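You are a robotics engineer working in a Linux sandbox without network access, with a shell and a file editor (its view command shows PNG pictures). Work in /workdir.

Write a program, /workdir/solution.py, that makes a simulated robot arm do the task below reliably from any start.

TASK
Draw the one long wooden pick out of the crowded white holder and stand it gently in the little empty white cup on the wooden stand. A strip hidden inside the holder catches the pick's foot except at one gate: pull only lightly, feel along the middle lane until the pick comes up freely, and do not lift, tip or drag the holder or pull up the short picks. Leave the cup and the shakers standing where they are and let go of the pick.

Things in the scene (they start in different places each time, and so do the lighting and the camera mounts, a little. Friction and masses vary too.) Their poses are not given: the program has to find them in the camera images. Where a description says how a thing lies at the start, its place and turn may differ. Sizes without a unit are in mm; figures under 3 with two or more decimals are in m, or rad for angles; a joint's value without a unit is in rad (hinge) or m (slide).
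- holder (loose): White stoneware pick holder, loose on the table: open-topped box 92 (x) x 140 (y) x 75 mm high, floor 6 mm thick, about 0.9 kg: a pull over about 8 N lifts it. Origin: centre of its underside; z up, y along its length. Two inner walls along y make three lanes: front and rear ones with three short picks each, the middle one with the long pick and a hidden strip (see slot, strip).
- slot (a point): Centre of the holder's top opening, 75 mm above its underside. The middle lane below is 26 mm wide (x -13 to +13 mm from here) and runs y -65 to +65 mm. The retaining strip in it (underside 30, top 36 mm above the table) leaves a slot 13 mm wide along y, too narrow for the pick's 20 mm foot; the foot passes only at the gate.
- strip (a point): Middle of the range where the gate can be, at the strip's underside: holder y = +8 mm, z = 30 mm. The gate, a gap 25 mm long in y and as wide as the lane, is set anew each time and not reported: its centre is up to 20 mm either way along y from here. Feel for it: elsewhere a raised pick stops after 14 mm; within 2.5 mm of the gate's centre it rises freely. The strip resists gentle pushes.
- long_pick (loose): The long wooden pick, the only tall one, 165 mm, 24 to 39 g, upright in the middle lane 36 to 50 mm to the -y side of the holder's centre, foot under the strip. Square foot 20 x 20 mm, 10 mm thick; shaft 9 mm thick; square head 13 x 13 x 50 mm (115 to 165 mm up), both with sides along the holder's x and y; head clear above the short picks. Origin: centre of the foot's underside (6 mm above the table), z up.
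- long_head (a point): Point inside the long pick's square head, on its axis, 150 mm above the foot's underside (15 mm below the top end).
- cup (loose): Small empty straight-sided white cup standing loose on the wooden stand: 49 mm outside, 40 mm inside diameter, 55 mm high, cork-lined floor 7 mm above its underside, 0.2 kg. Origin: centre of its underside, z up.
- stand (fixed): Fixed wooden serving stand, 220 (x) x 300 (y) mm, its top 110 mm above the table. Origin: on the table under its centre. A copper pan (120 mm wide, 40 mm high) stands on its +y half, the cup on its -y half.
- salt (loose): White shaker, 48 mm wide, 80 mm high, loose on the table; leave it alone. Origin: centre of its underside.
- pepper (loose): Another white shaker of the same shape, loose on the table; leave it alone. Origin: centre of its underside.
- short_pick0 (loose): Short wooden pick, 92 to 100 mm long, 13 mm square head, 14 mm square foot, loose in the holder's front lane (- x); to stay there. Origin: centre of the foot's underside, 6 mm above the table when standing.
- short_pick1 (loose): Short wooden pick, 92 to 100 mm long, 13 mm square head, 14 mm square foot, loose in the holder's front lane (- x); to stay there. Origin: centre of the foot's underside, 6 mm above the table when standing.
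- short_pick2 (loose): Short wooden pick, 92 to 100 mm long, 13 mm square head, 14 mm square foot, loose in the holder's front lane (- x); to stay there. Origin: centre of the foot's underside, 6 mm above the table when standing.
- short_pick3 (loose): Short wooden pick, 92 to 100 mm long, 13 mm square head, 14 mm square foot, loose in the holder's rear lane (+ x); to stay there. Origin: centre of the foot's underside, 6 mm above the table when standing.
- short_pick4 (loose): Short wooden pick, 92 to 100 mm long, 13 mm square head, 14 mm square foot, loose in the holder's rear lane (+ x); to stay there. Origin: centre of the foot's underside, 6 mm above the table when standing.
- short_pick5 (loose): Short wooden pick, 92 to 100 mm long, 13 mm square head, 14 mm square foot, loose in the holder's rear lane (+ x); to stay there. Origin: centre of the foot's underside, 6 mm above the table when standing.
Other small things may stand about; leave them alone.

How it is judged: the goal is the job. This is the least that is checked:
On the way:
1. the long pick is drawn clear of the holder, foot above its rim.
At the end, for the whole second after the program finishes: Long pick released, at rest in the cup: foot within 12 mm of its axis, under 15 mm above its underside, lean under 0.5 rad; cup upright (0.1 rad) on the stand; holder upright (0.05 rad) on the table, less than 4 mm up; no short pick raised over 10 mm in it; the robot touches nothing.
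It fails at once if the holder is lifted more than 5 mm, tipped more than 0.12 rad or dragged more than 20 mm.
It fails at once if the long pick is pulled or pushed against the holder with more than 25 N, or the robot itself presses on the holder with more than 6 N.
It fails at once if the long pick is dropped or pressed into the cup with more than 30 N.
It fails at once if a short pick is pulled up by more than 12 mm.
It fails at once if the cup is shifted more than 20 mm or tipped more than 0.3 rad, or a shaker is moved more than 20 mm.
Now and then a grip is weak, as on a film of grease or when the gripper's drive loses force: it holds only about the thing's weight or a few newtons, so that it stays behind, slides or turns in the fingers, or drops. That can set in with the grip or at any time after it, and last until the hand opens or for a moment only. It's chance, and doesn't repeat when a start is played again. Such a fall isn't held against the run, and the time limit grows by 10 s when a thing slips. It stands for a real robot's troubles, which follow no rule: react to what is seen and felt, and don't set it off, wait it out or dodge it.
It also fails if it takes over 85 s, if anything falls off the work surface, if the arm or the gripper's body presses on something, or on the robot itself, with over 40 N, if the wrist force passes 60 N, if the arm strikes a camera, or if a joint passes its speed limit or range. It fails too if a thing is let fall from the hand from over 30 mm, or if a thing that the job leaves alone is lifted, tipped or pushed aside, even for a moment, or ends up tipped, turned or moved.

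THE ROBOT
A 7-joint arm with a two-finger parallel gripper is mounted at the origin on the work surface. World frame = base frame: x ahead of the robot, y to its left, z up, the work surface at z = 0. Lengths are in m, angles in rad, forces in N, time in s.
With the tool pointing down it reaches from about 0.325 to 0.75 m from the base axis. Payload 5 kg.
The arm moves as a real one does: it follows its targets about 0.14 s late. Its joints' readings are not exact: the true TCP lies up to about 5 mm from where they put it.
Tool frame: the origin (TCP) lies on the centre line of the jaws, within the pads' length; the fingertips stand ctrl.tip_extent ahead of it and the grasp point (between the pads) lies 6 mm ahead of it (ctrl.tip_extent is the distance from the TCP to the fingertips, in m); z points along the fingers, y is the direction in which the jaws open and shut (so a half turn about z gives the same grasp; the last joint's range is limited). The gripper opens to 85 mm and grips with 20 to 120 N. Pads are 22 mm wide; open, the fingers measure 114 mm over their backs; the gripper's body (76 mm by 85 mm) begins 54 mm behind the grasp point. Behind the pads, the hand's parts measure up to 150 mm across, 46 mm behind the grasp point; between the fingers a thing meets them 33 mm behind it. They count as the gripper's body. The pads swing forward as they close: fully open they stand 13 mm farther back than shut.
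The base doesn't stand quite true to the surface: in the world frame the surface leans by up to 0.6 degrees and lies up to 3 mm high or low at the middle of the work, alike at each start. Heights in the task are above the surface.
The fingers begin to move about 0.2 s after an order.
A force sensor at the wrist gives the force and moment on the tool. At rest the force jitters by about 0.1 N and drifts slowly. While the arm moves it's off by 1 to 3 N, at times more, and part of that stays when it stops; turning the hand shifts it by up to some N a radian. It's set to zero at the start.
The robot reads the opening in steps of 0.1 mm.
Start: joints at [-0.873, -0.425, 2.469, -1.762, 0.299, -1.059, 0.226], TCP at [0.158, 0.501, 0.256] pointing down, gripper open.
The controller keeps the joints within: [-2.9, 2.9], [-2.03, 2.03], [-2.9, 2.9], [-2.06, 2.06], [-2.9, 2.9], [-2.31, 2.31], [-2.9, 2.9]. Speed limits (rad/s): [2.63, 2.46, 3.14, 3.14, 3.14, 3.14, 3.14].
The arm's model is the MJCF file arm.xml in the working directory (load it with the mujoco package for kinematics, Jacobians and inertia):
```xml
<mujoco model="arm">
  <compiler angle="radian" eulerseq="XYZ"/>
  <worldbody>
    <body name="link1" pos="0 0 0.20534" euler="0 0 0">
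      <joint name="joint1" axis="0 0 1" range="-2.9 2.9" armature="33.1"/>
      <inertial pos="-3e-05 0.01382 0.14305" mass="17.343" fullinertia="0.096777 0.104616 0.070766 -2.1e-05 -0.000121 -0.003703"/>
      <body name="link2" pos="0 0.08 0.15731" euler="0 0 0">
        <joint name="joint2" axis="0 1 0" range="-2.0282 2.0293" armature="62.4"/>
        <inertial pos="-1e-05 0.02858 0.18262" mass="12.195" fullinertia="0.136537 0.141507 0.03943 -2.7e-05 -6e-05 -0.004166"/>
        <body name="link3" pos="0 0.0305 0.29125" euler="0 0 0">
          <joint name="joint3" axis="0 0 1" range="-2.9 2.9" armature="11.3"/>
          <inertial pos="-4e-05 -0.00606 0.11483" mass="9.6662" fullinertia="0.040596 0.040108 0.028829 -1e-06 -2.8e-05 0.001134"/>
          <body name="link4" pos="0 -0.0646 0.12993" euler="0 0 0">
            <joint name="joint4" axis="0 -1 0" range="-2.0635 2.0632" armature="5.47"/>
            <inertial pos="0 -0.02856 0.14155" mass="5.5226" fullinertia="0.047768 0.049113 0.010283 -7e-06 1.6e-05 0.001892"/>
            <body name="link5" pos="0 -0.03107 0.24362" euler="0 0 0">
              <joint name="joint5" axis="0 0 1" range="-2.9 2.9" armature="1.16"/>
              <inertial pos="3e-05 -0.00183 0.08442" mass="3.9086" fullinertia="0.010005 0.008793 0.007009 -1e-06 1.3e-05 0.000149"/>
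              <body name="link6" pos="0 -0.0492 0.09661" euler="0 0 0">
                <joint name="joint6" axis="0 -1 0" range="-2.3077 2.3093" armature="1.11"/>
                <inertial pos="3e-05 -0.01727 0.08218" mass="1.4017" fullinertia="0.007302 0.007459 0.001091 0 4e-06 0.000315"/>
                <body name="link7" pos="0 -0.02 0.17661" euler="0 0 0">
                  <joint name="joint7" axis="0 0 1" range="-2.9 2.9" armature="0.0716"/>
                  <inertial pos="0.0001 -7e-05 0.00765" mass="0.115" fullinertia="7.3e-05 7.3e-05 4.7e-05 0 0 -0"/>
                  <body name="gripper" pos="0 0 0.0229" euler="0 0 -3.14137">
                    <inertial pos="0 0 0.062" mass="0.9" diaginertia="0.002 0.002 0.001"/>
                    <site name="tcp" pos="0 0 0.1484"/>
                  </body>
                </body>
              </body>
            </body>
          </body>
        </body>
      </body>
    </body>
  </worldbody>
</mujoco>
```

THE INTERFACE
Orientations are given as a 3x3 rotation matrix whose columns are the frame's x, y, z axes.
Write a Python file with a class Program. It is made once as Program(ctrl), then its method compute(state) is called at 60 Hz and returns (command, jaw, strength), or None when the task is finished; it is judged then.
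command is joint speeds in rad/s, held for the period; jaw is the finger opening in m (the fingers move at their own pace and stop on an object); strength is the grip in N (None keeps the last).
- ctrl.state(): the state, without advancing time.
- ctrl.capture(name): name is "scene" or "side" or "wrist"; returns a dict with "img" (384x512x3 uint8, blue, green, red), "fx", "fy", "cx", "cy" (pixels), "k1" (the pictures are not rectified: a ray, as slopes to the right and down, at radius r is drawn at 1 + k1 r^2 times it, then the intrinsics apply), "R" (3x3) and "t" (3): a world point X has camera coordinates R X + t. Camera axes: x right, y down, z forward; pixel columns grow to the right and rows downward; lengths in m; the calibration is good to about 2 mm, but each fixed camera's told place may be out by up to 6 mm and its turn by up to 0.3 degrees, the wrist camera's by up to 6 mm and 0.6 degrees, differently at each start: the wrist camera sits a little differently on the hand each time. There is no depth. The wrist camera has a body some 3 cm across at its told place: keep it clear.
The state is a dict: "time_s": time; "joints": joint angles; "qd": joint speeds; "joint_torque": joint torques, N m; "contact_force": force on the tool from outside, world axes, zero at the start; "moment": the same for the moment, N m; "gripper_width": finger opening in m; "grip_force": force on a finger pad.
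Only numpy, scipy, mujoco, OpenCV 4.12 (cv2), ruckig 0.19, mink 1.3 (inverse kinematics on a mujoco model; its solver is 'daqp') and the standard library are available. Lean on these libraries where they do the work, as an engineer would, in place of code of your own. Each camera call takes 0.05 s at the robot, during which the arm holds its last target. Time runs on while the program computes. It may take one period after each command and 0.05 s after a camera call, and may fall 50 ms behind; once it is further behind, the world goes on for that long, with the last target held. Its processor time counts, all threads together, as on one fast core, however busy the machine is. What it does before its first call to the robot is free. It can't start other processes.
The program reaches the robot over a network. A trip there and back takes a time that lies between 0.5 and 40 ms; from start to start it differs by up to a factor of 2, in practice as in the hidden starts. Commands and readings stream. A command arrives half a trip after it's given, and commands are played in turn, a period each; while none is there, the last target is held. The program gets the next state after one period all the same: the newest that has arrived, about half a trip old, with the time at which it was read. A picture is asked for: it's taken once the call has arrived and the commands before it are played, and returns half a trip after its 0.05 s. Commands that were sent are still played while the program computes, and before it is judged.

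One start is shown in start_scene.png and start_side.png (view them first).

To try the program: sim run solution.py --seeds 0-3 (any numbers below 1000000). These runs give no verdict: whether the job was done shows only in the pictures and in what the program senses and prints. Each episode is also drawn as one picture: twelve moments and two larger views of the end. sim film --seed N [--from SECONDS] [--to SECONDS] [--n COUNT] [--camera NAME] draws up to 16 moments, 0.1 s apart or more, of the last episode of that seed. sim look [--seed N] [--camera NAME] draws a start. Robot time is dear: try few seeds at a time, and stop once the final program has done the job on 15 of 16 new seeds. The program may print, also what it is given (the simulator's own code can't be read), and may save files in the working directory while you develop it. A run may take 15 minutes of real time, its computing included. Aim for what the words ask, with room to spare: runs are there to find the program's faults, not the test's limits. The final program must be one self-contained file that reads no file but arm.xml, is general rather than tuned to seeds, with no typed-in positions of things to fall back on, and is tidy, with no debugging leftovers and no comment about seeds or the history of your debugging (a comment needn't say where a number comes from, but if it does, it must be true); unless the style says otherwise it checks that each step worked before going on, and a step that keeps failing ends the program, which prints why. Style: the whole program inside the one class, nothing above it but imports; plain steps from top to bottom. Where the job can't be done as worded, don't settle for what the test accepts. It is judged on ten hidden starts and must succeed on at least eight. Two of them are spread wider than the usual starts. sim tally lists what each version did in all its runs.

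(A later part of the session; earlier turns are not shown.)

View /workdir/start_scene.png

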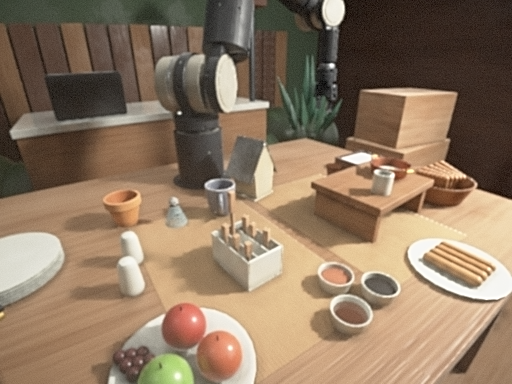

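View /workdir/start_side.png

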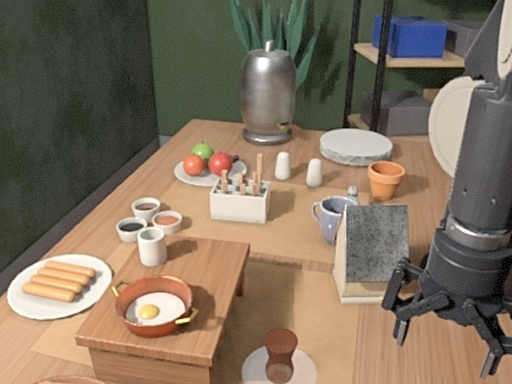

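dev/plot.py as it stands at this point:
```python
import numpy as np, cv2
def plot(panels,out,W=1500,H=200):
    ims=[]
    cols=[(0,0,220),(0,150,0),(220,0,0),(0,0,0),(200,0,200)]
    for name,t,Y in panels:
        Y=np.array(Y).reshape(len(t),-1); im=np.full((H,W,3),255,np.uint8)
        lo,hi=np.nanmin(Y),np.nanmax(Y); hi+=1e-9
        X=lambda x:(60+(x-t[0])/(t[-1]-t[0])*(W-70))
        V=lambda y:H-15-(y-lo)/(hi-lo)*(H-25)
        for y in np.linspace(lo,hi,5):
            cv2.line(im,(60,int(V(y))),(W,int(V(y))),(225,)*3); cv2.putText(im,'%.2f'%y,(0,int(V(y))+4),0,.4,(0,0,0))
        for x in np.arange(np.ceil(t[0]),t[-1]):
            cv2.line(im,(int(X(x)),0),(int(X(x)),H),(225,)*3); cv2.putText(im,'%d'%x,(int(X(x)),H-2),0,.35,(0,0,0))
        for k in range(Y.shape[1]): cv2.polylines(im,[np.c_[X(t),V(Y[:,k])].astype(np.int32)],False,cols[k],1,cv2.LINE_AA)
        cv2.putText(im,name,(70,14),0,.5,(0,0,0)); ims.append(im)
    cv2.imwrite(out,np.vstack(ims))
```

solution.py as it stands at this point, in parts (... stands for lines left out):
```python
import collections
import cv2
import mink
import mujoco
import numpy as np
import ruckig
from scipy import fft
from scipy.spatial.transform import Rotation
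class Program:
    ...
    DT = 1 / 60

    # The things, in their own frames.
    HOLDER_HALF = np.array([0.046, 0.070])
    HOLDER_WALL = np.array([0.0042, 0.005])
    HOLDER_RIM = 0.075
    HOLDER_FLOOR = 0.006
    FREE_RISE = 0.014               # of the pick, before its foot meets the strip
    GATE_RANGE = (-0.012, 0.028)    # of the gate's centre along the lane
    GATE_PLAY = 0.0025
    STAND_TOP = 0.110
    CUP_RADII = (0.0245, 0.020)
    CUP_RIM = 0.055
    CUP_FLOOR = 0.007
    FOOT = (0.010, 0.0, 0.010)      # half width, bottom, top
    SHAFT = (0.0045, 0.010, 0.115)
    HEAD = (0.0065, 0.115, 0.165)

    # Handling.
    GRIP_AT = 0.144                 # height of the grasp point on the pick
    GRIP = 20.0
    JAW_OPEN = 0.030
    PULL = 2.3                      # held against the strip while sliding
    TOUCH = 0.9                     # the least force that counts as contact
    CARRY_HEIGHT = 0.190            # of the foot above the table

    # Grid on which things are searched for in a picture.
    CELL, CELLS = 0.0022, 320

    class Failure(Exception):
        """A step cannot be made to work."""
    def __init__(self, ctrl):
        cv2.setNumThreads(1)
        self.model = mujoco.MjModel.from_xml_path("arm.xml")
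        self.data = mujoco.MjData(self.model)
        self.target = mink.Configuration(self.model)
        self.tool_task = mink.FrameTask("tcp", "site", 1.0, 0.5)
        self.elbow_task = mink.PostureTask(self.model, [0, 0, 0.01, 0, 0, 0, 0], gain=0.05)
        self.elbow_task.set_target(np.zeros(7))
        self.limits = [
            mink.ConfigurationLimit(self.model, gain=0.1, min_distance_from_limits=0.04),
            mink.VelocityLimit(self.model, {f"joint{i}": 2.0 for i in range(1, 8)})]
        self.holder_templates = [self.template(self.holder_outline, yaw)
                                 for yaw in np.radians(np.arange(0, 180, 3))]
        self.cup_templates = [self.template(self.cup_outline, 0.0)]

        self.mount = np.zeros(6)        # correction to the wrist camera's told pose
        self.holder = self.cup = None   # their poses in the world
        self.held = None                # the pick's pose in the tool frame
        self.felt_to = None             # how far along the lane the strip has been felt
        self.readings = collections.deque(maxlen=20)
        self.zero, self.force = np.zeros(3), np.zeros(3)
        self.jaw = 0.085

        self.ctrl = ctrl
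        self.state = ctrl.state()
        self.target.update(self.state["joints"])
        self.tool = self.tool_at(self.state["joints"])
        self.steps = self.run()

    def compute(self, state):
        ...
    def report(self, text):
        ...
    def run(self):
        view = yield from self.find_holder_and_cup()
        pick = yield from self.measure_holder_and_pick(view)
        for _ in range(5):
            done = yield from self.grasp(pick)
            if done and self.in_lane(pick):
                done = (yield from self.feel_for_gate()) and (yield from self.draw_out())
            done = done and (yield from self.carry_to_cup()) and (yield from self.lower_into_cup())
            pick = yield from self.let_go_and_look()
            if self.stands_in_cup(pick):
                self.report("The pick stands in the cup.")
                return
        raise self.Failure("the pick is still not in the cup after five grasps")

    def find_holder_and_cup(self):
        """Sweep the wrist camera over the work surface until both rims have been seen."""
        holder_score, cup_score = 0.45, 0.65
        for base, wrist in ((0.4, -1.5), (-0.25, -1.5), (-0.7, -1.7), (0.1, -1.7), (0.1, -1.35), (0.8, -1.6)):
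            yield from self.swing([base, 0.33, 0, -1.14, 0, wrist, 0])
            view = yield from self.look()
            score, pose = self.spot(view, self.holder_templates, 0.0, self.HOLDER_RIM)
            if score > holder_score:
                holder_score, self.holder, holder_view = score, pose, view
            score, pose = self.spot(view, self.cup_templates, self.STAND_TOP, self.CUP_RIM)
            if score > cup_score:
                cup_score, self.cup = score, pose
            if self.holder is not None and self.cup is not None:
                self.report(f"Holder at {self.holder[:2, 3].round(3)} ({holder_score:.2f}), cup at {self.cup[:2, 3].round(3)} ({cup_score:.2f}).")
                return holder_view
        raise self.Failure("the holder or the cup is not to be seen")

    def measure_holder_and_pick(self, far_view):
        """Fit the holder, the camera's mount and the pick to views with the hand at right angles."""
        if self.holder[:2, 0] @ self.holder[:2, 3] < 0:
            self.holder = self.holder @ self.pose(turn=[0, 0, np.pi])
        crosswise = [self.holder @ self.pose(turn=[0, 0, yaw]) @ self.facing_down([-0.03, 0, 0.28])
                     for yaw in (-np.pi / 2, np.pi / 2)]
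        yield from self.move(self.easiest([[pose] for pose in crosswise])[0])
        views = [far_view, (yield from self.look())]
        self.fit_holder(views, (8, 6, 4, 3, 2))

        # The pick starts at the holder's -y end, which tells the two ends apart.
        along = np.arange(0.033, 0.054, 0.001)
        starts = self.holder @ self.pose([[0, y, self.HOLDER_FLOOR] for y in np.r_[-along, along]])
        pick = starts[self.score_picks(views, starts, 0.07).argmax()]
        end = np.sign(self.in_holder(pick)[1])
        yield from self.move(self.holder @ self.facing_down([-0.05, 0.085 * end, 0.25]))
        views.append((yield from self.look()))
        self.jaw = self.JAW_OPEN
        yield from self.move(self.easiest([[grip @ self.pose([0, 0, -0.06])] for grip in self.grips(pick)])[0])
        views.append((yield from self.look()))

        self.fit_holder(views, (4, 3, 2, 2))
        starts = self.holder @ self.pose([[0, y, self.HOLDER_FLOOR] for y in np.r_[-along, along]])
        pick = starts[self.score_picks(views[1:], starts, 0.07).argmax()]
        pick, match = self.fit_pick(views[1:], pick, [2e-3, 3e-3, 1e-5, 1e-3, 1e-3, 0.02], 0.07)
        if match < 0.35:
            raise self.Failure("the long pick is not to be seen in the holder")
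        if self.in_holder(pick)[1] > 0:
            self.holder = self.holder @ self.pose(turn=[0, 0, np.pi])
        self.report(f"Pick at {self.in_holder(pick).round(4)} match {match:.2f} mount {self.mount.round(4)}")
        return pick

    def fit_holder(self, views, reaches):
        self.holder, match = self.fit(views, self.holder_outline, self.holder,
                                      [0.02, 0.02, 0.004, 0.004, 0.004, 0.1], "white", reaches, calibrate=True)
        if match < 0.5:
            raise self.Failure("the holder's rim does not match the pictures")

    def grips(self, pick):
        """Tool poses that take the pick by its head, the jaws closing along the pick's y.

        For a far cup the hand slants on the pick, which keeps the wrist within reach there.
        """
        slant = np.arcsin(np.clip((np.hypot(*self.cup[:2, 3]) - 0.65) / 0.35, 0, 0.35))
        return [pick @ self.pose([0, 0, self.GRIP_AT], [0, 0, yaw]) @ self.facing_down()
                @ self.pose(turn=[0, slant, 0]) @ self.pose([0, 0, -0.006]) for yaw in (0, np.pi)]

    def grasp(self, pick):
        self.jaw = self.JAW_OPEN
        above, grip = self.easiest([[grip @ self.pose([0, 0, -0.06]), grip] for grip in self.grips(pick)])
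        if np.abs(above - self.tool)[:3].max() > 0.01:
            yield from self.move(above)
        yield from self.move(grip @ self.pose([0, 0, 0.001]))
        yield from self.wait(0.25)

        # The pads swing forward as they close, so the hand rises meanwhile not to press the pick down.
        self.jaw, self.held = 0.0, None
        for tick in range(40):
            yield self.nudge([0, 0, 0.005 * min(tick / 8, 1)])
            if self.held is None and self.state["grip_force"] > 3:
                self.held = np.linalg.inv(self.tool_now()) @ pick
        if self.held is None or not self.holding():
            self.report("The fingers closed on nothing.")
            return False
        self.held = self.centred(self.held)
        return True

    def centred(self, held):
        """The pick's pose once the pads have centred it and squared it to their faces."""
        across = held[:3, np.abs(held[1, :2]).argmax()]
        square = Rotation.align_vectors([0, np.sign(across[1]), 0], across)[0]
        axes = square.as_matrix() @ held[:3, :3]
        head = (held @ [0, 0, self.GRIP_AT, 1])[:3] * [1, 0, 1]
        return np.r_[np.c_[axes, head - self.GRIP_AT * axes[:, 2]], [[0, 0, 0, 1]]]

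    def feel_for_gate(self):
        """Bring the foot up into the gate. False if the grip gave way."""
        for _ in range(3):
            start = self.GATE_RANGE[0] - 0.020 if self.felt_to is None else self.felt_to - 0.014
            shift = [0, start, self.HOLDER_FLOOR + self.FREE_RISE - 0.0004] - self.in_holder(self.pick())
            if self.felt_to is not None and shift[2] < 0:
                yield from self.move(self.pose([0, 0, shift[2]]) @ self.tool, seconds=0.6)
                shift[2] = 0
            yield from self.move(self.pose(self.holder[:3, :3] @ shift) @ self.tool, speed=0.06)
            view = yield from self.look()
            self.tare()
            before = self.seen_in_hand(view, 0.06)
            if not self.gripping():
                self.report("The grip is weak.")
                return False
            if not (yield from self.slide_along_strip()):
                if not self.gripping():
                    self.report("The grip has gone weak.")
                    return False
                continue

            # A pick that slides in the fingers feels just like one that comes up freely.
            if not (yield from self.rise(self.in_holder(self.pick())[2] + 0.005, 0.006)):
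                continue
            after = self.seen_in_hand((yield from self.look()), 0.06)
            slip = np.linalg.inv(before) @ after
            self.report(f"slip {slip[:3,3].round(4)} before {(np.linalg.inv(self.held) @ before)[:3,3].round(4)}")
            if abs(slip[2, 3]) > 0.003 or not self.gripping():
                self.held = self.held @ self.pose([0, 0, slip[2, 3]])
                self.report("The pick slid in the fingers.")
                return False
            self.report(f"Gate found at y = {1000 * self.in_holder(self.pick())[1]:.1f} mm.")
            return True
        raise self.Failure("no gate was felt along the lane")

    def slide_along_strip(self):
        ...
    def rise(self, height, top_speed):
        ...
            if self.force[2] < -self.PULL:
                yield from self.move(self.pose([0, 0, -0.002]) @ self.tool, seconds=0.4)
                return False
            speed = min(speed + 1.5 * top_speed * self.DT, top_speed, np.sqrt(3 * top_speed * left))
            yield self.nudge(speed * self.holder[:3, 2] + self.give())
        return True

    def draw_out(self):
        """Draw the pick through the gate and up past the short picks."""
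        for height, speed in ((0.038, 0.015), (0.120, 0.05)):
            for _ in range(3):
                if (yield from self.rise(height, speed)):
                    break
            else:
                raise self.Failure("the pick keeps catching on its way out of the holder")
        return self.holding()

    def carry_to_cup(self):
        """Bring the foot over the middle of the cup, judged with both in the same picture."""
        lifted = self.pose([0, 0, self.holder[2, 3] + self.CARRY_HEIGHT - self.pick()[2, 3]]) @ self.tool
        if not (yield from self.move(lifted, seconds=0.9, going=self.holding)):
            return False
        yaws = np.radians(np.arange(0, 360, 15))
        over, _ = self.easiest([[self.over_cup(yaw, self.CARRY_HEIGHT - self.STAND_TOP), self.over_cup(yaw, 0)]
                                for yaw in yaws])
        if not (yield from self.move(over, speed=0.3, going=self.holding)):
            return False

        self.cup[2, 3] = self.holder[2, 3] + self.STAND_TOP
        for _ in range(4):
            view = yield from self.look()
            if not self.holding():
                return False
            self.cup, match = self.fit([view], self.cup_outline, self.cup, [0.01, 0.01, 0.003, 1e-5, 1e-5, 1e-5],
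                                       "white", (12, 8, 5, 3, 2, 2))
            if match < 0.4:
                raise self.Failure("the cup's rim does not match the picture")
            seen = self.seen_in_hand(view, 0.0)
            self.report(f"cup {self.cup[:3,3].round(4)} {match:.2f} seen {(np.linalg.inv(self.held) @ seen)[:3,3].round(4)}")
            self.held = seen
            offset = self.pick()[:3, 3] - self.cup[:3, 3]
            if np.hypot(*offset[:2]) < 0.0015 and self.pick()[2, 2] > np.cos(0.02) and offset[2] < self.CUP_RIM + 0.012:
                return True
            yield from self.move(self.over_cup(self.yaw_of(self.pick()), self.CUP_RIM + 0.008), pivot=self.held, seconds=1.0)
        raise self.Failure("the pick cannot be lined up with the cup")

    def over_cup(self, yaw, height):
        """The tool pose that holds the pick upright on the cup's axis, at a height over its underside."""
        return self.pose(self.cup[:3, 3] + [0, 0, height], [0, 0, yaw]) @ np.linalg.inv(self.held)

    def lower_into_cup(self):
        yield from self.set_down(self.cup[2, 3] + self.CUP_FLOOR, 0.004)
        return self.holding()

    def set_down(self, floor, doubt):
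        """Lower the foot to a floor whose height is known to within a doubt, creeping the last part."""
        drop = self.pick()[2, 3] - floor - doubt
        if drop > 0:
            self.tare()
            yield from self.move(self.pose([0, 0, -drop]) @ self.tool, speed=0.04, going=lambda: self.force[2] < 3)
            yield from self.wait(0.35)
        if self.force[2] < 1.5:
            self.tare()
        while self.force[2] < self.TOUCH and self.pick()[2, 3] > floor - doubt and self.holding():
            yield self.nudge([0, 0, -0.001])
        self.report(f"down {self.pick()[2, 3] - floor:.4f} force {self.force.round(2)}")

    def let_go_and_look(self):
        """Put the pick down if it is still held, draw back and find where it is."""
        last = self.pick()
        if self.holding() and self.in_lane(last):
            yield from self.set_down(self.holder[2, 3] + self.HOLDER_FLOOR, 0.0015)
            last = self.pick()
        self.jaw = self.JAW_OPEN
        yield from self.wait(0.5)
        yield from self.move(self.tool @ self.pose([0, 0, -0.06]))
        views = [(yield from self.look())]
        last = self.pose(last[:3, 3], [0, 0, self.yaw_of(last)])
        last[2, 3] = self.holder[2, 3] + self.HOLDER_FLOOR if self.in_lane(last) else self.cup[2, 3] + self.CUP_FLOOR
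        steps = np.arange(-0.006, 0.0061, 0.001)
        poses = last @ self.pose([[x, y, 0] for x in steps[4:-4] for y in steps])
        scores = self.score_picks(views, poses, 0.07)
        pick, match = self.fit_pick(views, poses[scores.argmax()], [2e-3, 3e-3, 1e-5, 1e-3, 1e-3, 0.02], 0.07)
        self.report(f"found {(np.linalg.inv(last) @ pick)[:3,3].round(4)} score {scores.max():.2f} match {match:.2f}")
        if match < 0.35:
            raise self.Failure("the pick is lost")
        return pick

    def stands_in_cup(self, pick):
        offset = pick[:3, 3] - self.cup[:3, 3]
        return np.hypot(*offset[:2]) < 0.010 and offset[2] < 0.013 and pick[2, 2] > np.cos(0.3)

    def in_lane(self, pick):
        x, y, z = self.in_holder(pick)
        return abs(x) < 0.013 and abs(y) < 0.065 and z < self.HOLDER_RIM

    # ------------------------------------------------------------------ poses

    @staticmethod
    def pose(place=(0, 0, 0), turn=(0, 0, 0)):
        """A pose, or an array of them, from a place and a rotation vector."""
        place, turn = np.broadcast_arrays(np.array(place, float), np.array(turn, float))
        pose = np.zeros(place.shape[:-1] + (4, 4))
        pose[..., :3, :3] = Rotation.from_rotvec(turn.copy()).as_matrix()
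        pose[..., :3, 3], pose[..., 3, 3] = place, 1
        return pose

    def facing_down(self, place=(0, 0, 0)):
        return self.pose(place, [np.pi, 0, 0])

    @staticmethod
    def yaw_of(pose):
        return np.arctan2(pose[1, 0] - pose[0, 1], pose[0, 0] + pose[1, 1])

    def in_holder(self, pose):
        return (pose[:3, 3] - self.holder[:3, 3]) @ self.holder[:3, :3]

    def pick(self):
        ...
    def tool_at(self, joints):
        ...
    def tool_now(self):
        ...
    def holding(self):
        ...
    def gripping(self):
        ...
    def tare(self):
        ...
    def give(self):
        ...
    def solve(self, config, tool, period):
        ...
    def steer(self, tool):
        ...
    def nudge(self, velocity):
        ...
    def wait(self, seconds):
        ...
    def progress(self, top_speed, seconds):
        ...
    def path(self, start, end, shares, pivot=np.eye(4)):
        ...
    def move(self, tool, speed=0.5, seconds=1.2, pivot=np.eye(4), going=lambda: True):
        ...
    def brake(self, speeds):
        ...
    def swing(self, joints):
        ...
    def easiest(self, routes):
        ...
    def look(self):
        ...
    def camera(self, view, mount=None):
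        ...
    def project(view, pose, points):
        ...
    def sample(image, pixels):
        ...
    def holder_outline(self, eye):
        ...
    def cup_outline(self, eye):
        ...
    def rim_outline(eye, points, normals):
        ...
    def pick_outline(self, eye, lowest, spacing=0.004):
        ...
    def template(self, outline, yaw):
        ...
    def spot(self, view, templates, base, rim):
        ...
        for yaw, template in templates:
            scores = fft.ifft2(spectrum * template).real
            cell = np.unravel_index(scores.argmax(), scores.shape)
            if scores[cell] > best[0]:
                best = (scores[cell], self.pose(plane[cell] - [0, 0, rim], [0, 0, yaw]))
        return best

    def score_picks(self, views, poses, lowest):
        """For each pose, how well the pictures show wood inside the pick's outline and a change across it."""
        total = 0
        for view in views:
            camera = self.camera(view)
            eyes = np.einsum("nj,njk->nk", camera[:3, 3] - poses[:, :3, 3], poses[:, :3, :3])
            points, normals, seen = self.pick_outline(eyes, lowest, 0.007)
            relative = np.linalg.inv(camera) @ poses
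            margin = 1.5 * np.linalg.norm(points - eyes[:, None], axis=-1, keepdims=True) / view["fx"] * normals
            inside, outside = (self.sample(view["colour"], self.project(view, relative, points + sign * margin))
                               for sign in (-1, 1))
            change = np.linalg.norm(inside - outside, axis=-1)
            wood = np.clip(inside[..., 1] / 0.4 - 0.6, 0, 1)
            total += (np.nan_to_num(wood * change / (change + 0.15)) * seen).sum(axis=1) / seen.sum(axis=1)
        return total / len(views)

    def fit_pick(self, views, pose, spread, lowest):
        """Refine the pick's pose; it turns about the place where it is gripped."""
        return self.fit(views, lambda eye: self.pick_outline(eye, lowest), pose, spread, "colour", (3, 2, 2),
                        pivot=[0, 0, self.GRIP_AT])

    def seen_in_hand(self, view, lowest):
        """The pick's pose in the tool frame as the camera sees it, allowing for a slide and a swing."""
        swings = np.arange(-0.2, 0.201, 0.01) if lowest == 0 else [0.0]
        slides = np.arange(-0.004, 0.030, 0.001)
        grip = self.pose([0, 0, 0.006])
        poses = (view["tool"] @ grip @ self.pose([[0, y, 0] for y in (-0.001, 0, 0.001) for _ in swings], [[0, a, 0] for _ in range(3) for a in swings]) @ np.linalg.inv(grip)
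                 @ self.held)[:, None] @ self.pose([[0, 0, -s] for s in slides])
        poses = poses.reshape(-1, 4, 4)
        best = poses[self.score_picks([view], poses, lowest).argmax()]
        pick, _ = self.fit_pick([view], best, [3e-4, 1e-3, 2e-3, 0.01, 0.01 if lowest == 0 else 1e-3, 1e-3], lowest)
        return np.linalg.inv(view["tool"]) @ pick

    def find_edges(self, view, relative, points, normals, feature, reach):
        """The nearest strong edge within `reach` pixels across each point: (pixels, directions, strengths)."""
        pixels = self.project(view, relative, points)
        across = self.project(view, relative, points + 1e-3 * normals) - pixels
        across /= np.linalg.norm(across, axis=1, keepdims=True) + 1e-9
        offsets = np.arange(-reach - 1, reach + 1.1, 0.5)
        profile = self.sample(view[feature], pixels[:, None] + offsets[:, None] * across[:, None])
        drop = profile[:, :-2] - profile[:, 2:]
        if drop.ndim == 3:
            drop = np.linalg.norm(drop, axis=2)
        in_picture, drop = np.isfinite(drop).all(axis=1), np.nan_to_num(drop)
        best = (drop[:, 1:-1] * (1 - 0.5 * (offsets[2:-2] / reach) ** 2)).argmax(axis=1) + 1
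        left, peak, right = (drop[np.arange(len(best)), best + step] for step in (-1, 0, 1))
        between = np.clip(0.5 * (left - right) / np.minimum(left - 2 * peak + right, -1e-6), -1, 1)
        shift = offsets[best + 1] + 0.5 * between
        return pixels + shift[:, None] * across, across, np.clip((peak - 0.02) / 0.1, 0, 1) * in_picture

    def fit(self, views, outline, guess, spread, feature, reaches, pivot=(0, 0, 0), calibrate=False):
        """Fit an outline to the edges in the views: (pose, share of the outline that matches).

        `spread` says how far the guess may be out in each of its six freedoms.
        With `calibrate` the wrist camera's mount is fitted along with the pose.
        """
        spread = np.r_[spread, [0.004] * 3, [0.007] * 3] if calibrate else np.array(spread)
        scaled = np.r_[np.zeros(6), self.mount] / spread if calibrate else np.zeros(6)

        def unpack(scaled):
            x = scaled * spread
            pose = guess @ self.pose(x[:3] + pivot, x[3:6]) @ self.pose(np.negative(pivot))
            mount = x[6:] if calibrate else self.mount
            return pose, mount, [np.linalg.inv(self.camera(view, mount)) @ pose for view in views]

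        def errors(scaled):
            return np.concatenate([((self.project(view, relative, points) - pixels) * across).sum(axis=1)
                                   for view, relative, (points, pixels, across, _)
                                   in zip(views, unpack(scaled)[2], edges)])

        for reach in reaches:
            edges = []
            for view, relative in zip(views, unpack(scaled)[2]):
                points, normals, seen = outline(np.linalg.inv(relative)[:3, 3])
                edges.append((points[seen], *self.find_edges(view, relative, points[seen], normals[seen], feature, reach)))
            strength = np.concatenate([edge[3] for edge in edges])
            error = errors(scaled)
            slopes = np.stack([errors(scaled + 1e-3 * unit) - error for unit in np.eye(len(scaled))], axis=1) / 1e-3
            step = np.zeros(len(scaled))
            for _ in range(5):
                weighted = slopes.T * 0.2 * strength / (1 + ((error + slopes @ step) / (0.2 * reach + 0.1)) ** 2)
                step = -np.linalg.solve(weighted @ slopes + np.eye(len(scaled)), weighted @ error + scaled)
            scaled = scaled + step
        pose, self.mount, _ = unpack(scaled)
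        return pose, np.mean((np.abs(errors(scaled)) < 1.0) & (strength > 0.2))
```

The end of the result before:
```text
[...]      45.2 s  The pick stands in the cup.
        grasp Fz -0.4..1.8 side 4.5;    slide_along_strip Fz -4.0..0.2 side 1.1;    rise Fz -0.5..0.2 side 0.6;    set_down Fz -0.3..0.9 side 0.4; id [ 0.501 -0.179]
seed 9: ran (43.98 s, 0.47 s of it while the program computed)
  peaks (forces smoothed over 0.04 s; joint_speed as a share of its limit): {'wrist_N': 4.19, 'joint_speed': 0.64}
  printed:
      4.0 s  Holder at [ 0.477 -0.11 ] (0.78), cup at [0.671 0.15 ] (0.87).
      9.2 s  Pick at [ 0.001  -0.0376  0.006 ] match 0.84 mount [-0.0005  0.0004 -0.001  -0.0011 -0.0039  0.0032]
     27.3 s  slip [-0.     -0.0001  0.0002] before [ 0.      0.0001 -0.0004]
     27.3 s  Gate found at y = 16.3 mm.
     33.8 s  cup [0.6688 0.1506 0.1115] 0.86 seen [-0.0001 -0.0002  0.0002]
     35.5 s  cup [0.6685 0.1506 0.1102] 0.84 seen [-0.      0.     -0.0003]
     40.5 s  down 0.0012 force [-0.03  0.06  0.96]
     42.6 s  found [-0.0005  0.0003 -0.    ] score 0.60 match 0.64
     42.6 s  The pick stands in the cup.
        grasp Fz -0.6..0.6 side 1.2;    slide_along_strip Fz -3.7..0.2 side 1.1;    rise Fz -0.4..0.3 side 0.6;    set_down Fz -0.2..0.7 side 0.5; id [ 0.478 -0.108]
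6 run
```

```bash
cd /workdir; cat > dev/sl.py <<'E'
import numpy as np,pickle,glob,mujoco,sys,cv2
from plot import plot
m=mujoco.MjModel.from_xml_path('arm.xml'); D=mujoco.MjData(m)
def fk(q): D.qpos[:]=q; mujoco.mj_kinematics(m,D); T=np.eye(4);T[:3,3]=D.site_xpos[0];T[:3,:3]=D.site_xmat[0].reshape(3,3);return T
files=sorted(glob.glob('data/run_*'));P=[]
for a in sys.argv[1:]:
    r=pickle.load(open(files[int(a)],'rb'))
    log=[l for l in r['log'] if 'slide_along_strip' in l[3]]; t=np.array([l[0]['time_s'] for l in log]); H=np.linalg.inv(r['holder'])
    c=np.array([(H@l[1]@l[5])[:3,3] for l in log])*1e3; q=np.array([(H@fk(l[0]['joints'])@l[5])[:3,3] for l in log])*1e3
    P.append(('F, vy %s'%r['holder'][:2,3].round(3),t,np.c_[np.array([l[4] for l in log])@r['holder'][:3,:3],np.gradient(c[:,1])*60]))
    P.append(('z cmd, meas; qerr 2 4 6',t,np.c_[c[:,2]-20,q[:,2]-20,np.clip(np.array([(l[0]['joints']-l[2])[[1,3,5]] for l in log])*3e2,-1,1)]))
plot(P,'pics/s.png',1700,165)
E
python dev/sl.py -6 -5 -4 -3 -2 -1
```

View /workdir/pics/s.png

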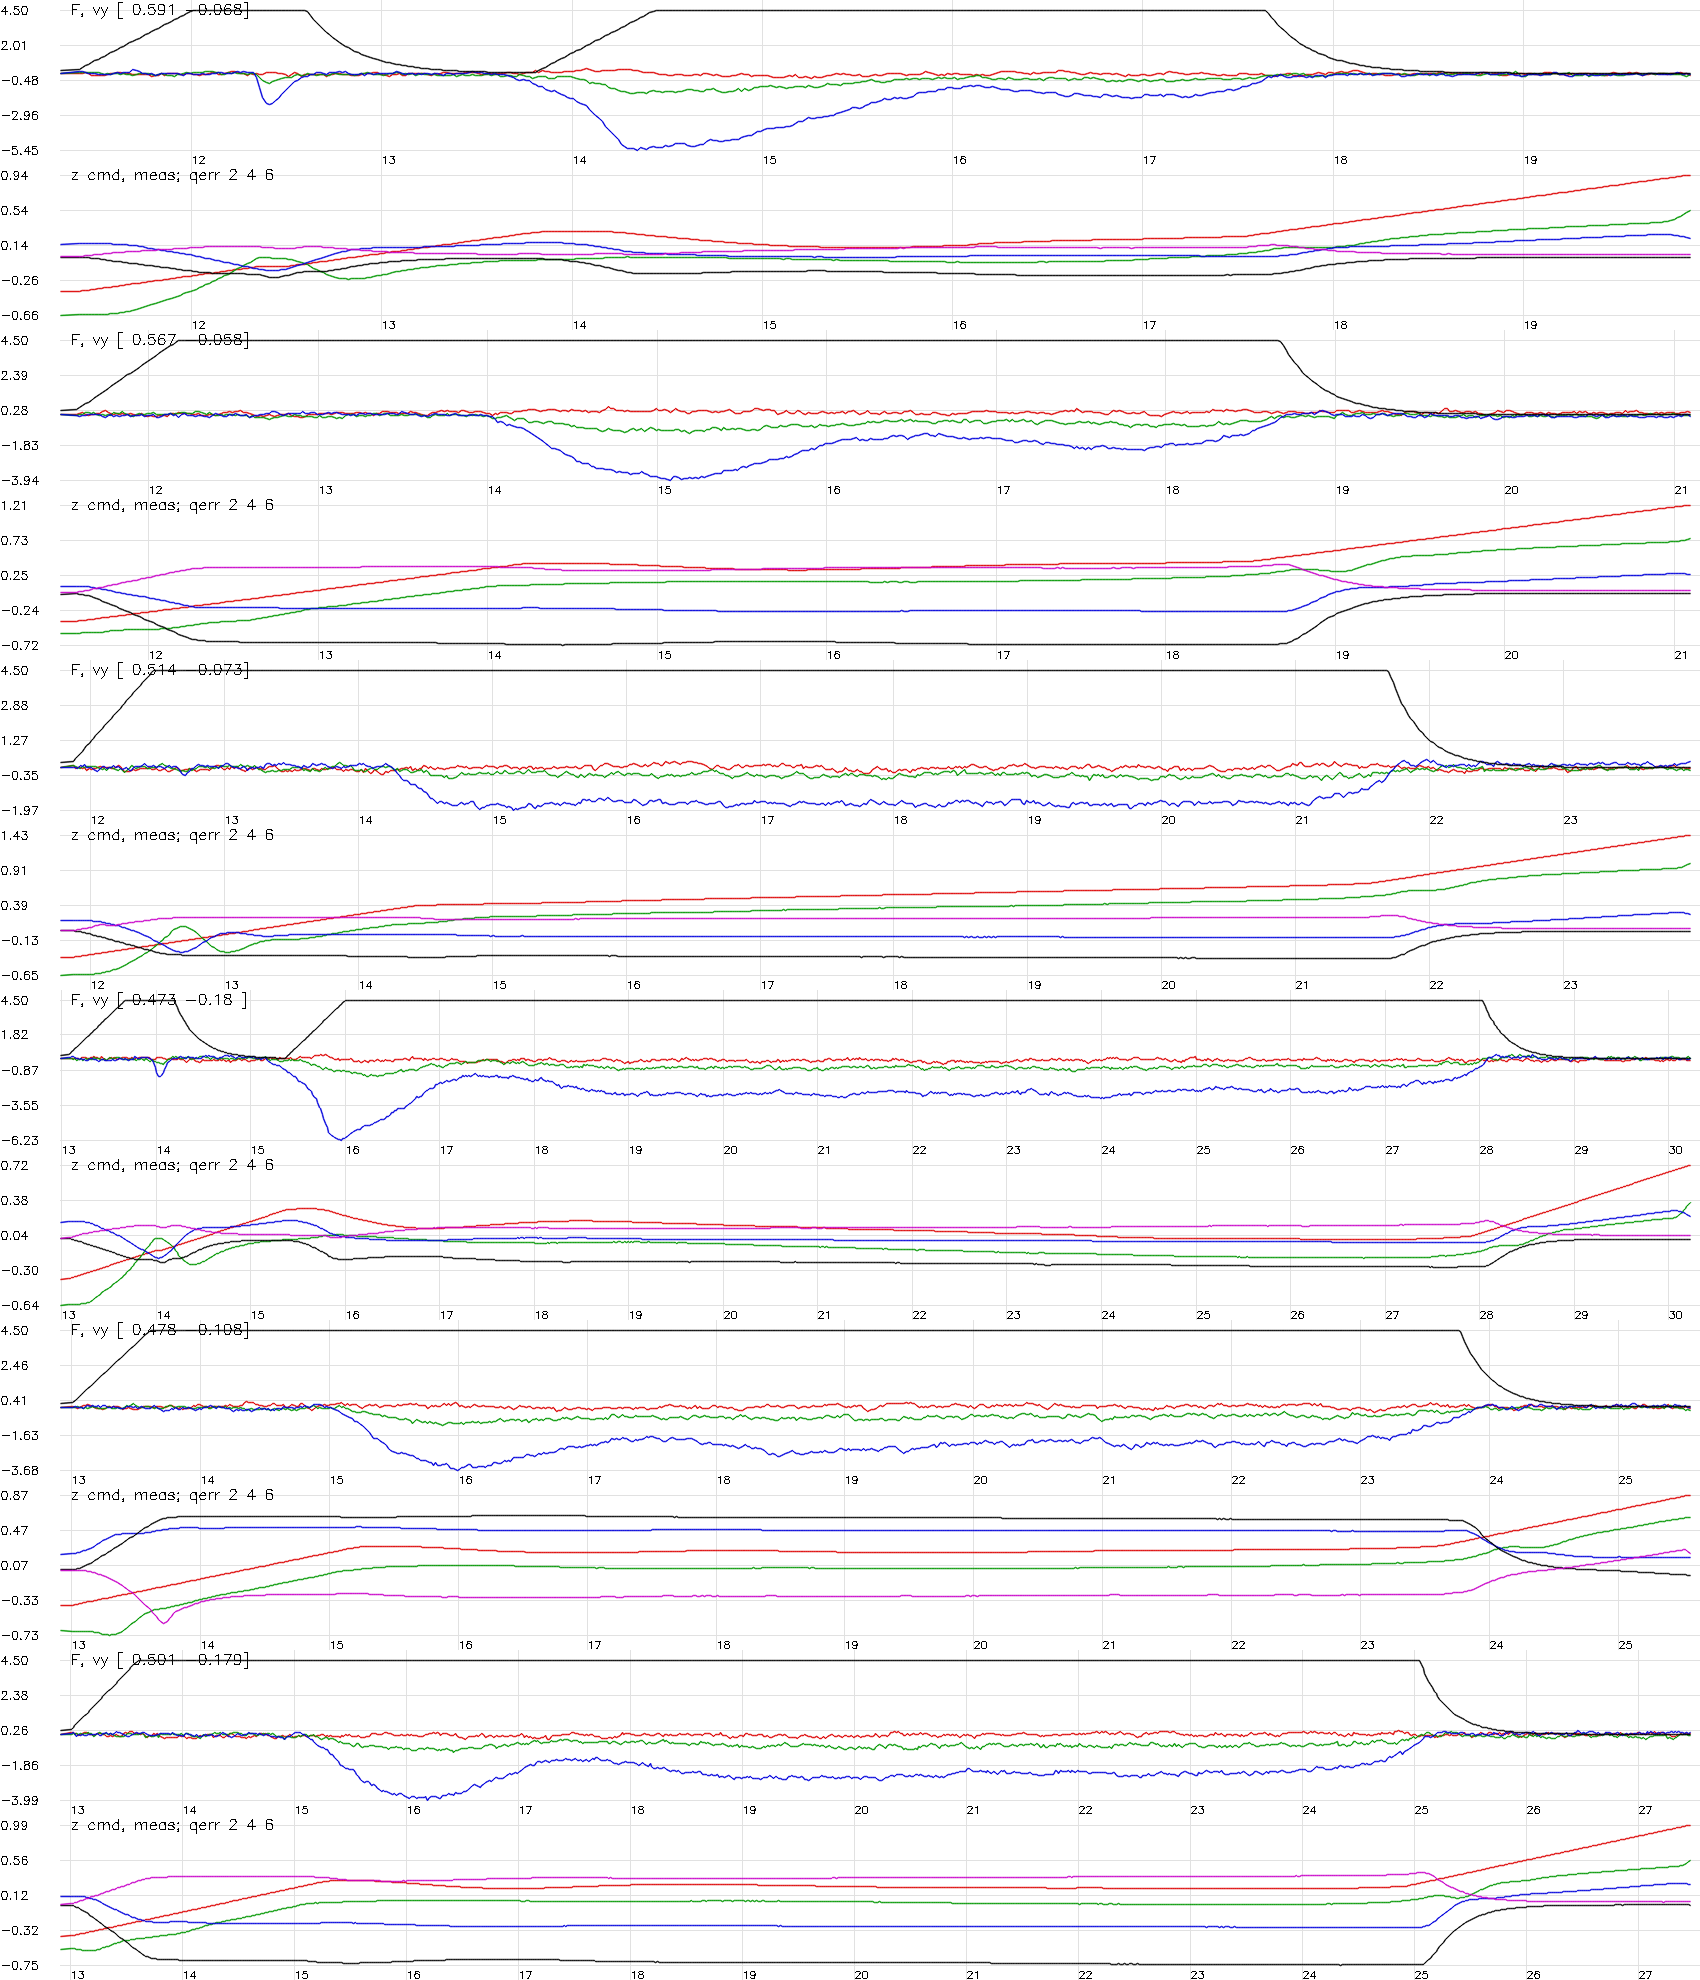

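```bash
cd /workdir; python - <<'E'
s=open('solution.py').read()
def between(a,b,new):
    global s
    i=s.index(a); j=s.index(b,i); s=s[:i]+new+s[j:]
def rep(a,b):
    global s
    assert s.count(a)==1,(a,s.count(a)); s=s.replace(a,b)
rep("PULL = 2.3 ","PULL = 2.4 ")
rep("    CARRY_HEIGHT = 0.190 ","    RUN_UP = 0.019                  # along the lane, while the foot creeps up to the strip\n    CARRY_HEIGHT = 0.200 ")
rep("        self.felt_to = None             # how far along the lane the strip has been felt\n",
    "        self.felt_to = self.GATE_RANGE[0] - 0.005  # no gate lies short of here along the lane\n")
between("        for _ in range(5):\n            done","    def find_holder_and_cup",'''        for _ in range(5):
            if (yield from self.grasp(pick)):
                yield from self.take_to_cup(pick)
                pick = self.pick()
            yield from self.let_go()
            pick = yield from self.find_pick_again(pick)
            if self.stands_in_cup(pick):
                self.report("The pick stands in the cup.")
                return
        raise self.Failure("the pick is still not in the cup after five grasps")

    def take_to_cup(self, pick):
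        """Take the grasped pick as far as the grip allows: at best, down onto the cup's floor."""
        if self.in_lane(pick) and self.in_holder(pick)[2] < self.STRIP_TOP - 0.005:
            if self.lean(pick) > 0.08:
                yield from self.stand_up()
                return
            if not (yield from self.feel_for_gate()):
                return
        if self.in_lane(pick) and not (yield from self.draw_out()):
            return
        if (yield from self.carry_to_cup()):
            yield from self.set_down(self.cup[2, 3] + self.CUP_FLOOR, 0.004)

''')
rep("    FREE_RISE = 0.014 ","    STRIP_TOP = 0.036\n    FREE_RISE = 0.014 ")
between("    def grips(self","    def centred",'''    def grips(self, pick):
        """Tool poses that take the pick by its head."""
        if self.lean(pick) < 0.08:
            # The jaws close along the pick's y. For a far cup the hand slants, to keep the wrist within reach.
            slant = np.arcsin(np.clip((np.hypot(*self.cup[:2, 3]) - 0.64) / 0.35, 0, 0.35))
            ways = [(0, slant), (np.pi, slant)]
        else:
            # The jaws close on the two more upright faces, and the hand leans half as much as the pick.
            first = 0 if abs(pick[2, 1]) < abs(pick[2, 0]) else np.pi / 2
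            ways = [(yaw, -np.arctan2(pick[2, :2] @ [np.cos(yaw), np.sin(yaw)], pick[2, 2]) / 2)
                    for yaw in (first, first + np.pi)]
        return [pick @ self.pose([0, 0, self.GRIP_AT], [0, 0, yaw]) @ self.facing_down()
                @ self.pose(turn=[0, slant, 0]) @ self.pose([0, 0, -self.GRASP_POINT]) for yaw, slant in ways]

    def grasp(self, pick):
        """Close the fingers on the pick's head. False if they close on nothing."""
        self.jaw = self.JAW_OPEN
        above, grip = self.easiest([[self.backed_off(grip, 0.06), grip] for grip in self.grips(pick)])
        if np.abs(above - self.tool).max() > 0.01:
            yield from self.move(above)
        yield from self.move(grip)
        yield from self.wait(0.25)

        # The pads swing forward as they close, so the hand rises meanwhile not to press the pick down.
        self.jaw, tool_at_grip = 0.0, None
        for tick in range(40):
            yield self.nudge([0, 0, 0.005 * min(tick / 8, 1)])
            if tool_at_grip is None and self.state["grip_force"] > 3:
                tool_at_grip = self.tool_now()
        if not self.holding():
            self.report("The fingers closed on nothing.")
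            return False
        self.held = self.centred(np.linalg.inv(grip if tool_at_grip is None else tool_at_grip) @ pick)
        return True

''')
rep("    GRIP_AT = 0.144 ","    GRASP_POINT = 0.006             # ahead of the TCP\n    GRIP_AT = 0.145 ")
rep("[[grip @ self.pose([0, 0, -0.06])] for grip in self.grips(pick)]","[[self.backed_off(grip, 0.06)] for grip in self.grips(pick)]")
rep("- 0.64) / 0.35","- 0.64) / 0.35")
between("    def feel_for_gate","    def rise(",'''    def stand_up(self):
        """Turn a pick that leans in the lane upright about its foot."""
        pick = self.pick()
        foot = self.pose([0, 0, self.FOOT[2] / 2])
        upright = self.pose((pick @ foot)[:3, 3] + [0, 0, 0.001], [0, 0, self.yaw_of(pick)])
        self.tare()
        yield from self.move(upright @ np.linalg.inv(self.held @ foot), seconds=3.0, pivot=self.held @ foot,
                             going=lambda: self.holding() and np.linalg.norm(self.force) < 5)

    def feel_for_gate(self):
        """Bring the foot up into the gate. False if the grip gave way."""
        for _ in range(3):
            start = [0, self.felt_to - self.RUN_UP, self.HOLDER_FLOOR + self.FREE_RISE - 0.0007]
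            shift = start - self.in_holder(self.pick())
            if shift[2] < 0:
                yield from self.move(self.pose([0, 0, shift[2] - 0.002]) @ self.tool, seconds=0.8)
                shift[2] = 0.002
            yield from self.move(self.pose(self.holder[:3, :3] @ shift) @ self.tool, speed=0.06)
            view = yield from self.look()
            self.tare()
            self.held = self.held @ self.pose([0, 0, slip := self.slip_in(view)])
            free = abs(slip) < 0.003 and (yield from self.slide_along_strip())
            free = free and (yield from self.rise(self.in_holder(self.pick())[2] + 0.005, 0.006))

            # A pick that slides in the fingers feels just like one that comes up freely: the camera tells them apart.
            view = yield from self.look()
            self.held = self.held @ self.pose([0, 0, slip := slip + self.slip_in(view)])
            if abs(slip) > 0.003 or not self.gripping():
                self.report(f"The grip gave way: {self.state['grip_force']:.0f} N, slid {-1000 * slip:.0f} mm.")
                return False
            if free:
                self.report(f"Gate found at y = {1000 * self.in_holder(self.pick())[1]:.1f} mm.")
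                return True
        raise self.Failure("no gate was felt along the lane")

    def slide_along_strip(self):
        """Slide the foot along the strip under a light pull. True once it comes up freely.

        The hand never goes farther past the last contact than the gate's play,
        so when the strip ends the foot comes to rest in the middle of the gate.
        """
        across, along, up = self.holder[:3, :3].T
        goal = self.felt_to + self.GATE_PLAY
        level = self.HOLDER_FLOOR + self.FREE_RISE + 0.0004
        speed = pull = 0.0
        while self.gripping():
            _, y, z = self.in_holder(self.tool_now() @ self.held)
            growth, pull = (-self.force[2] - pull) / self.DT, -self.force[2]
            if pull > self.TOUCH:
                self.felt_to, level = max(self.felt_to, y), z
                goal = self.felt_to + self.GATE_PLAY
            if z > level + 0.0005:
                return True
            if y > self.GATE_RANGE[1] + 0.005:
                self.felt_to = self.GATE_RANGE[0] - 0.005
                break
            if abs(self.force @ along) > 3.0:
                self.felt_to -= 3 * self.GATE_PLAY
                break
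            climb = (6e-5 * (self.PULL - pull) if pull > self.TOUCH / 2 else 3e-4) - 1.2e-5 * growth
            speed = min(speed + 0.007 * self.DT, 0.0045, 4 * (goal - self.in_holder(self.pick())[1]))
            yield self.nudge(speed * along + climb * up + (self.give() @ across) * across)
        return False

''')
between("    def draw_out","    def carry_to_cup",'''    def draw_out(self):
        """Draw the pick through the gate and up past the short picks. False if it is lost."""
        self.tare()
        for height, speed in ((self.STRIP_TOP + 0.002, 0.015), (0.120, 0.05)):
            for _ in range(3):
                if (yield from self.rise(height, speed)):
                    break
            else:
                raise self.Failure("the pick keeps catching on its way out of the holder")
        return self.holding()

''')
between("    def carry_to_cup","    def over_cup",'''    def carry_to_cup(self):
        """Bring the foot just over the middle of the cup. False if the pick is lost."""
        lifted = self.pose([0, 0, self.holder[2, 3] + self.CARRY_HEIGHT - self.pick()[2, 3]]) @ self.tool
        if not (yield from self.move(lifted, seconds=0.9, going=self.holding)):
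            return False
        self.cup[2, 3] = self.holder[2, 3] + self.STAND_TOP
        over, _ = self.easiest([[self.over_cup(yaw, self.CARRY_HEIGHT - self.STAND_TOP), self.over_cup(yaw, 0)]
                                for yaw in np.radians(np.arange(0, 360, 20))])
        if not (yield from self.move(over, speed=0.3, pivot=self.held, going=self.holding)):
            return False

        # Foot and rim are measured in the same picture, so the camera's errors cancel.
        for _ in range(4):
            view = yield from self.look()
            if not self.holding():
                return False
            self.fit_cup([view])
            seen = self.seen_in_hand(view)
            self.report(f"DBG cup {self.cup[:3,3].round(4)} seen {(np.linalg.inv(self.held) @ seen)[:3,3].round(4)}")
            self.held = seen
            offset = self.pick()[:3, 3] - self.cup[:3, 3]
            if np.hypot(*offset[:2]) < 0.002 and offset[2] < self.CUP_RIM + 0.012 and self.lean(self.pick()) < 0.02:
                return True
            above = self.over_cup(self.yaw_of(self.pick()), self.CUP_RIM + 0.008)
            if not (yield from self.move(above, seconds=1.0, pivot=self.held, going=self.holding)):
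                return False
        raise self.Failure("the pick cannot be lined up with the cup")

    def fit_cup(self, views):
        guess = self.pose([*self.cup[:2, 3], self.holder[2, 3] + self.STAND_TOP])
        self.cup, match = self.fit(views, self.cup_outline, guess, [0.01, 0.01, 0.003, 0, 0, 0],
                                   "white", (12, 8, 5, 3, 2, 2))
        if match < 0.4:
            raise self.Failure("the cup's rim does not match the picture")

''')
between("    def lower_into_cup","    def set_down","")
between("        self.report(f\"down","    def in_lane",'''        self.report(f"DBG down {self.pick()[2, 3] - floor:.4f} force {self.force.round(2)}")

    def let_go(self):
        """Open the fingers; a pick still held in the lane is first put back on the holder's floor."""
        if self.holding() and self.in_lane(self.pick()):
            yield from self.set_down(self.holder[2, 3] + self.HOLDER_FLOOR, 0.002)
        self.jaw = self.JAW_OPEN
        yield from self.wait(0.5)

    def find_pick_again(self, last):
        """Draw back and find the pick, standing or leaning, in the cup or in the lane where it was last."""
        at_cup = np.linalg.norm(last[:2, 3] - self.cup[:2, 3]) < 0.03
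        if not at_cup and np.abs(self.in_holder(last)[:2] / self.HOLDER_HALF).max() > 1:
            raise self.Failure("the pick fell between the holder and the cup")
        floor = self.cup[2, 3] + self.CUP_FLOOR if at_cup else self.holder[2, 3] + self.HOLDER_FLOOR
        yaw = self.yaw_of(last if at_cup else self.holder)
        standing = self.pose([*last[:2, 3], floor], [0, 0, yaw])

        clearance = floor + self.GRIP_AT + 0.085 - self.tool[2, 3]
        if clearance > 0:
            yield from self.move(self.backed_off(self.tool, clearance), seconds=1.0)
        first = self.easiest([[self.backed_off(grip, 0.085)] for grip in self.grips(standing)])[0]
        if np.abs(first - self.tool).max() > 0.03:
            yield from self.move(first)
        views = [(yield from self.look())]
        yield from self.move(self.easiest([[first @ self.pose([-0.04, y, 0])] for y in (-0.06, 0.06)])[0], seconds=1.0)
        views.append((yield from self.look()))

        if at_cup:
            self.fit_cup(views)
            upright, leaning = self.poses_in_cup(yaw)
        else:
            self.fit_holder(views, (4, 3, 2, 2), calibrate=False)
            upright, leaning = self.poses_in_lane()
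        for poses, spread in ((upright, [2e-3, 3e-3, 0, 1e-3, 1e-3, 0.02]), (leaning, [2e-3, 3e-3, 2e-3, 0.03, 0.03, 0.3])):
            scores = self.score_picks(views, poses)
            pick, match = self.fit_pick(views, poses[scores.argmax()], spread)
            self.report(f"DBG found {self.in_holder(pick).round(4)} {(pick - self.cup)[:3,3].round(4)} lean {self.lean(pick):.2f} score {scores.max():.2f} {self.score_picks(views, pick[None])[0]:.2f} match {match:.2f}")
            if self.score_picks(views, pick[None])[0] > 0.45 and match > 0.4:
                return pick
        raise self.Failure(f"the pick is no longer to be seen in the {'cup' if at_cup else 'holder'}")

    def poses_in_lane(self):
        """How the pick can stand, and how it can lean on an end of the rim, on the lane's floor or on the strip."""
        upright, leaning = [], []
        for y in np.arange(-0.055, 0.0551, 0.001):
            for z in (self.HOLDER_FLOOR, self.STRIP_TOP):
                upright += [[x, y, z] for x in (-0.0015, 0, 0.0015)]
                for end in (-1, 1):
                    lean = np.arctan2(0.060 - end * y, self.HOLDER_RIM - z - 0.005)
                    leaning += [([x, y, z + self.FOOT[0] * np.sin(lean)], [-end * (lean + extra), 0, 0])
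                                for x in (-0.002, 0.002) for extra in (-0.04, -0.02, 0, 0.02, 0.04)]
        return self.holder @ self.pose(upright), self.holder @ self.pose(*zip(*leaning))

    def poses_in_cup(self, yaw):
        """How the pick can stand in the cup, and how it can lean on its rim."""
        floor = self.cup[:3, 3] + [0, 0, self.CUP_FLOOR]
        steps = np.arange(-0.008, 0.0081, 0.001)
        upright = self.pose([floor + [x, y, 0] for x in steps for y in steps], [0, 0, yaw])
        leaning = []
        for heading in np.radians(np.arange(0, 360, 3)):
            towards = np.array([np.cos(heading), np.sin(heading), 0])
            for lean in np.arange(0.24, 0.56, 0.02):
                rise = self.FOOT[0] * np.sin(lean)
                out = self.CUP_RADII[1] - self.SHAFT[0] - (self.CUP_RIM - self.CUP_FLOOR - rise) * np.tan(lean)
                leaning.append((floor + out * towards + [0, 0, rise], lean * np.cross([0, 0, 1], towards)))
        return upright, self.pose(*zip(*leaning)) @ self.pose(turn=[0, 0, yaw])

    def stands_in_cup(self, pick):
        return np.linalg.norm(pick[:2, 3] - self.cup[:2, 3]) < 0.010 and self.lean(pick) < 0.08

''')
rep("def fit_holder(self, views, reaches):","def fit_holder(self, views, reaches, calibrate=True):")
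rep('"white", reaches, calibrate=True)','"white", reaches, calibrate=calibrate)')
s=s.replace("starts, 0.07)","starts)").replace("[2e-3, 3e-3, 1e-5, 1e-3, 1e-3, 0.02], 0.07)","[2e-3, 3e-3, 0, 1e-3, 1e-3, 0.02])")
rep("def score_picks(self, views, poses, lowest):","def score_picks(self, views, poses, lowest=0.06):")
rep("def fit_pick(self, views, pose, spread, lowest):","def fit_pick(self, views, pose, spread, lowest=0.06):")
rep("scaled = np.r_[np.zeros(6), self.mount] / spread if calibrate else np.zeros(6)","scaled = np.r_[np.zeros(6), self.mount / spread[6:]] if calibrate else np.zeros(6)")
between("    def seen_in_hand","    def find_edges",'''    def slip_in(self, view):
        """How far the pick has slid along its axis from where it is thought to be in the fingers."""
        slides = np.arange(-0.030, 0.0061, 0.0005)
        scores = self.score_picks([view], view["tool"] @ self.held @ self.pose(np.outer(slides, [0, 0, 1])))
        self.report(f"DBG slip {slides[scores.argmax()]:.4f}")
        return slides[scores.argmax()]

    def seen_in_hand(self, view):
        """The pose in the tool frame of a pick that hangs in full view, and may have slid or swung."""
        pads = self.pose([0, 0, self.GRASP_POINT])
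        swings = self.pose(turn=np.outer(np.arange(-0.2, 0.201, 0.01), [0, 1, 0]))
        slides = self.pose(np.outer(np.arange(-0.030, 0.0061, 0.001), [0, 0, 1]))
        poses = ((view["tool"] @ pads @ swings @ np.linalg.inv(pads) @ self.held)[:, None] @ slides).reshape(-1, 4, 4)
        best = poses[self.score_picks([view], poses, 0.0).argmax()]
        pick, match = self.fit_pick([view], best, [5e-4, 1e-3, 2e-3, 0.01, 0.01, 1e-3], 0.0)
        self.report(f"DBG hand match {match:.2f}")
        if match < 0.3:
            raise self.Failure("the pick in the fingers does not match the picture")
        return np.linalg.inv(view["tool"]) @ pick

''')
rep('''    @staticmethod
    def yaw_of''','''    def backed_off(self, tool, distance):
        return tool @ self.pose([0, 0, -distance])

    @staticmethod
    def lean(pose):
        return np.arccos(min(pose[2, 2], 1.0))

    @staticmethod
    def yaw_of''')
open('solution.py','w').write(s)
E
cat > dev/h.py <<'E'
import numpy as np,pickle,glob,cv2,sys
sys.path.insert(0,'.')
from solution import Program
np.set_printoptions(precision=2,suppress=True,linewidth=200)
def dev(v):
    light=np.log(v["img"].astype(np.float32)+20); b,g,r=cv2.split(light)
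    v['white']=light.min(2); v['colour']=cv2.GaussianBlur(cv2.merge([g,2*(r-b),2*(r-g)]),(0,0),0.7); return v
if __name__=='__main__':
  p=Program.__new__(Program)
  for f in sorted(glob.glob('data/run_*')):
    r=pickle.load(open(f,'rb')); p.mount=r['mount']; p.holder=r['holder']; p.held=r['log'][[i for i,l in enumerate(r['log']) if 'slide_along_strip' in l[3]][0]][5]
    g=np.array([l[0]['grip_force'] for l in r['log'] if l[5] is not None and ('carry_to_cup' in l[3] or 'feel_for_gate' in l[3] or 'set_down' in l[3])]); print('grip',g.min())
    for v in r['views'][-6:]:
        l=min(r['log'],key=lambda l:abs(l[0]['time_s']-v['time']))
        if 'feel_for_gate' not in l[3]: continue
        dev(v); slides=np.arange(-0.030,0.0061,0.001)
        sc=p.score_picks([v],v['tool']@p.held@p.pose(np.outer(slides,[0,0,1]))); 
        h,m=p.fit([v],p.holder_outline,r['holder'],[.01,.01,0,0,0,.1],'white',(4,3,2,2))
        print((sc*100).astype(int),'%.0f'%(slides[sc.argmax()]*1e3),p.in_holder(h)*1e3)
E
python dev/h.py
```

```text
grip 24.868739247322083
[51 53 54 55 56 58 58 56 55 54 55 55 55 56 57 57 58 59 60 60 61 62 61 61 61 61 61 63 65 65 64 64 62 60 61 61 60] -1 [-0.22  0.19  0.  ]
grip 24.928503334522247
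[49 50 49 49 49 50 51 52 53 53 54 55 55 56 56 57 58 58 58 58 58 58 59 58 59 59 62 63 66 66 64 62 60 58 56 58 57] -1 [-0.13 -0.01 -0.  ]
grip 24.35478776693344
[24 26 26 27 27 28 29 30 31 31 31 31 30 31 32 32 33 33 33 33 34 35 35 35 36 39 42 44 46 47 46 47 45 45 45 43 44] -1 [0.11 0.19 0.  ]
grip 24.62158888578415
[38 38 37 37 38 38 38 40 41 40 40 40 40 41 42 42 42 42 42 42 43 44 45 46 47 48 49 52 54 51 50 49 46 46 46 46 47] -2 [-0.05 -0.04 -0.  ]
grip 24.57630693912506
[37 38 38 38 38 41 41 43 44 45 44 44 44 45 45 46 47 48 48 49 49 50 50 51 51 52 53 55 57 57 57 56 55 54 55 57 60] 6 [-0.17 -0.05 -0.  ]
grip 24.45948600769043
[35 35 35 36 38 39 38 39 41 43 43 43 42 40 40 40 40 41 41 41 43 44 44 45 46 47 47 50 51 55 55 52 51 51 51 50 48] 0 [ 0.05 -0.01  0.  ]
grip 25.18342137336731
[40 42 44 44 43 43 45 45 44 44 44 45 45 45 46 47 48 49 49 49 49 49 50 50 50 50 50 52 54 55 54 53 53 53 52 51 51] -1 [ 0.08  0.12 -0.  ]
grip 24.293116629123688
[21 21 21 22 22 22 23 23 25 26 27 28 27 26 25 23 23 24 26 28 29 30 30 30 31 34 37 40 44 46 45 44 45 44 43 41 41] -1 [ 0.09  0.21 -0.  ]
```

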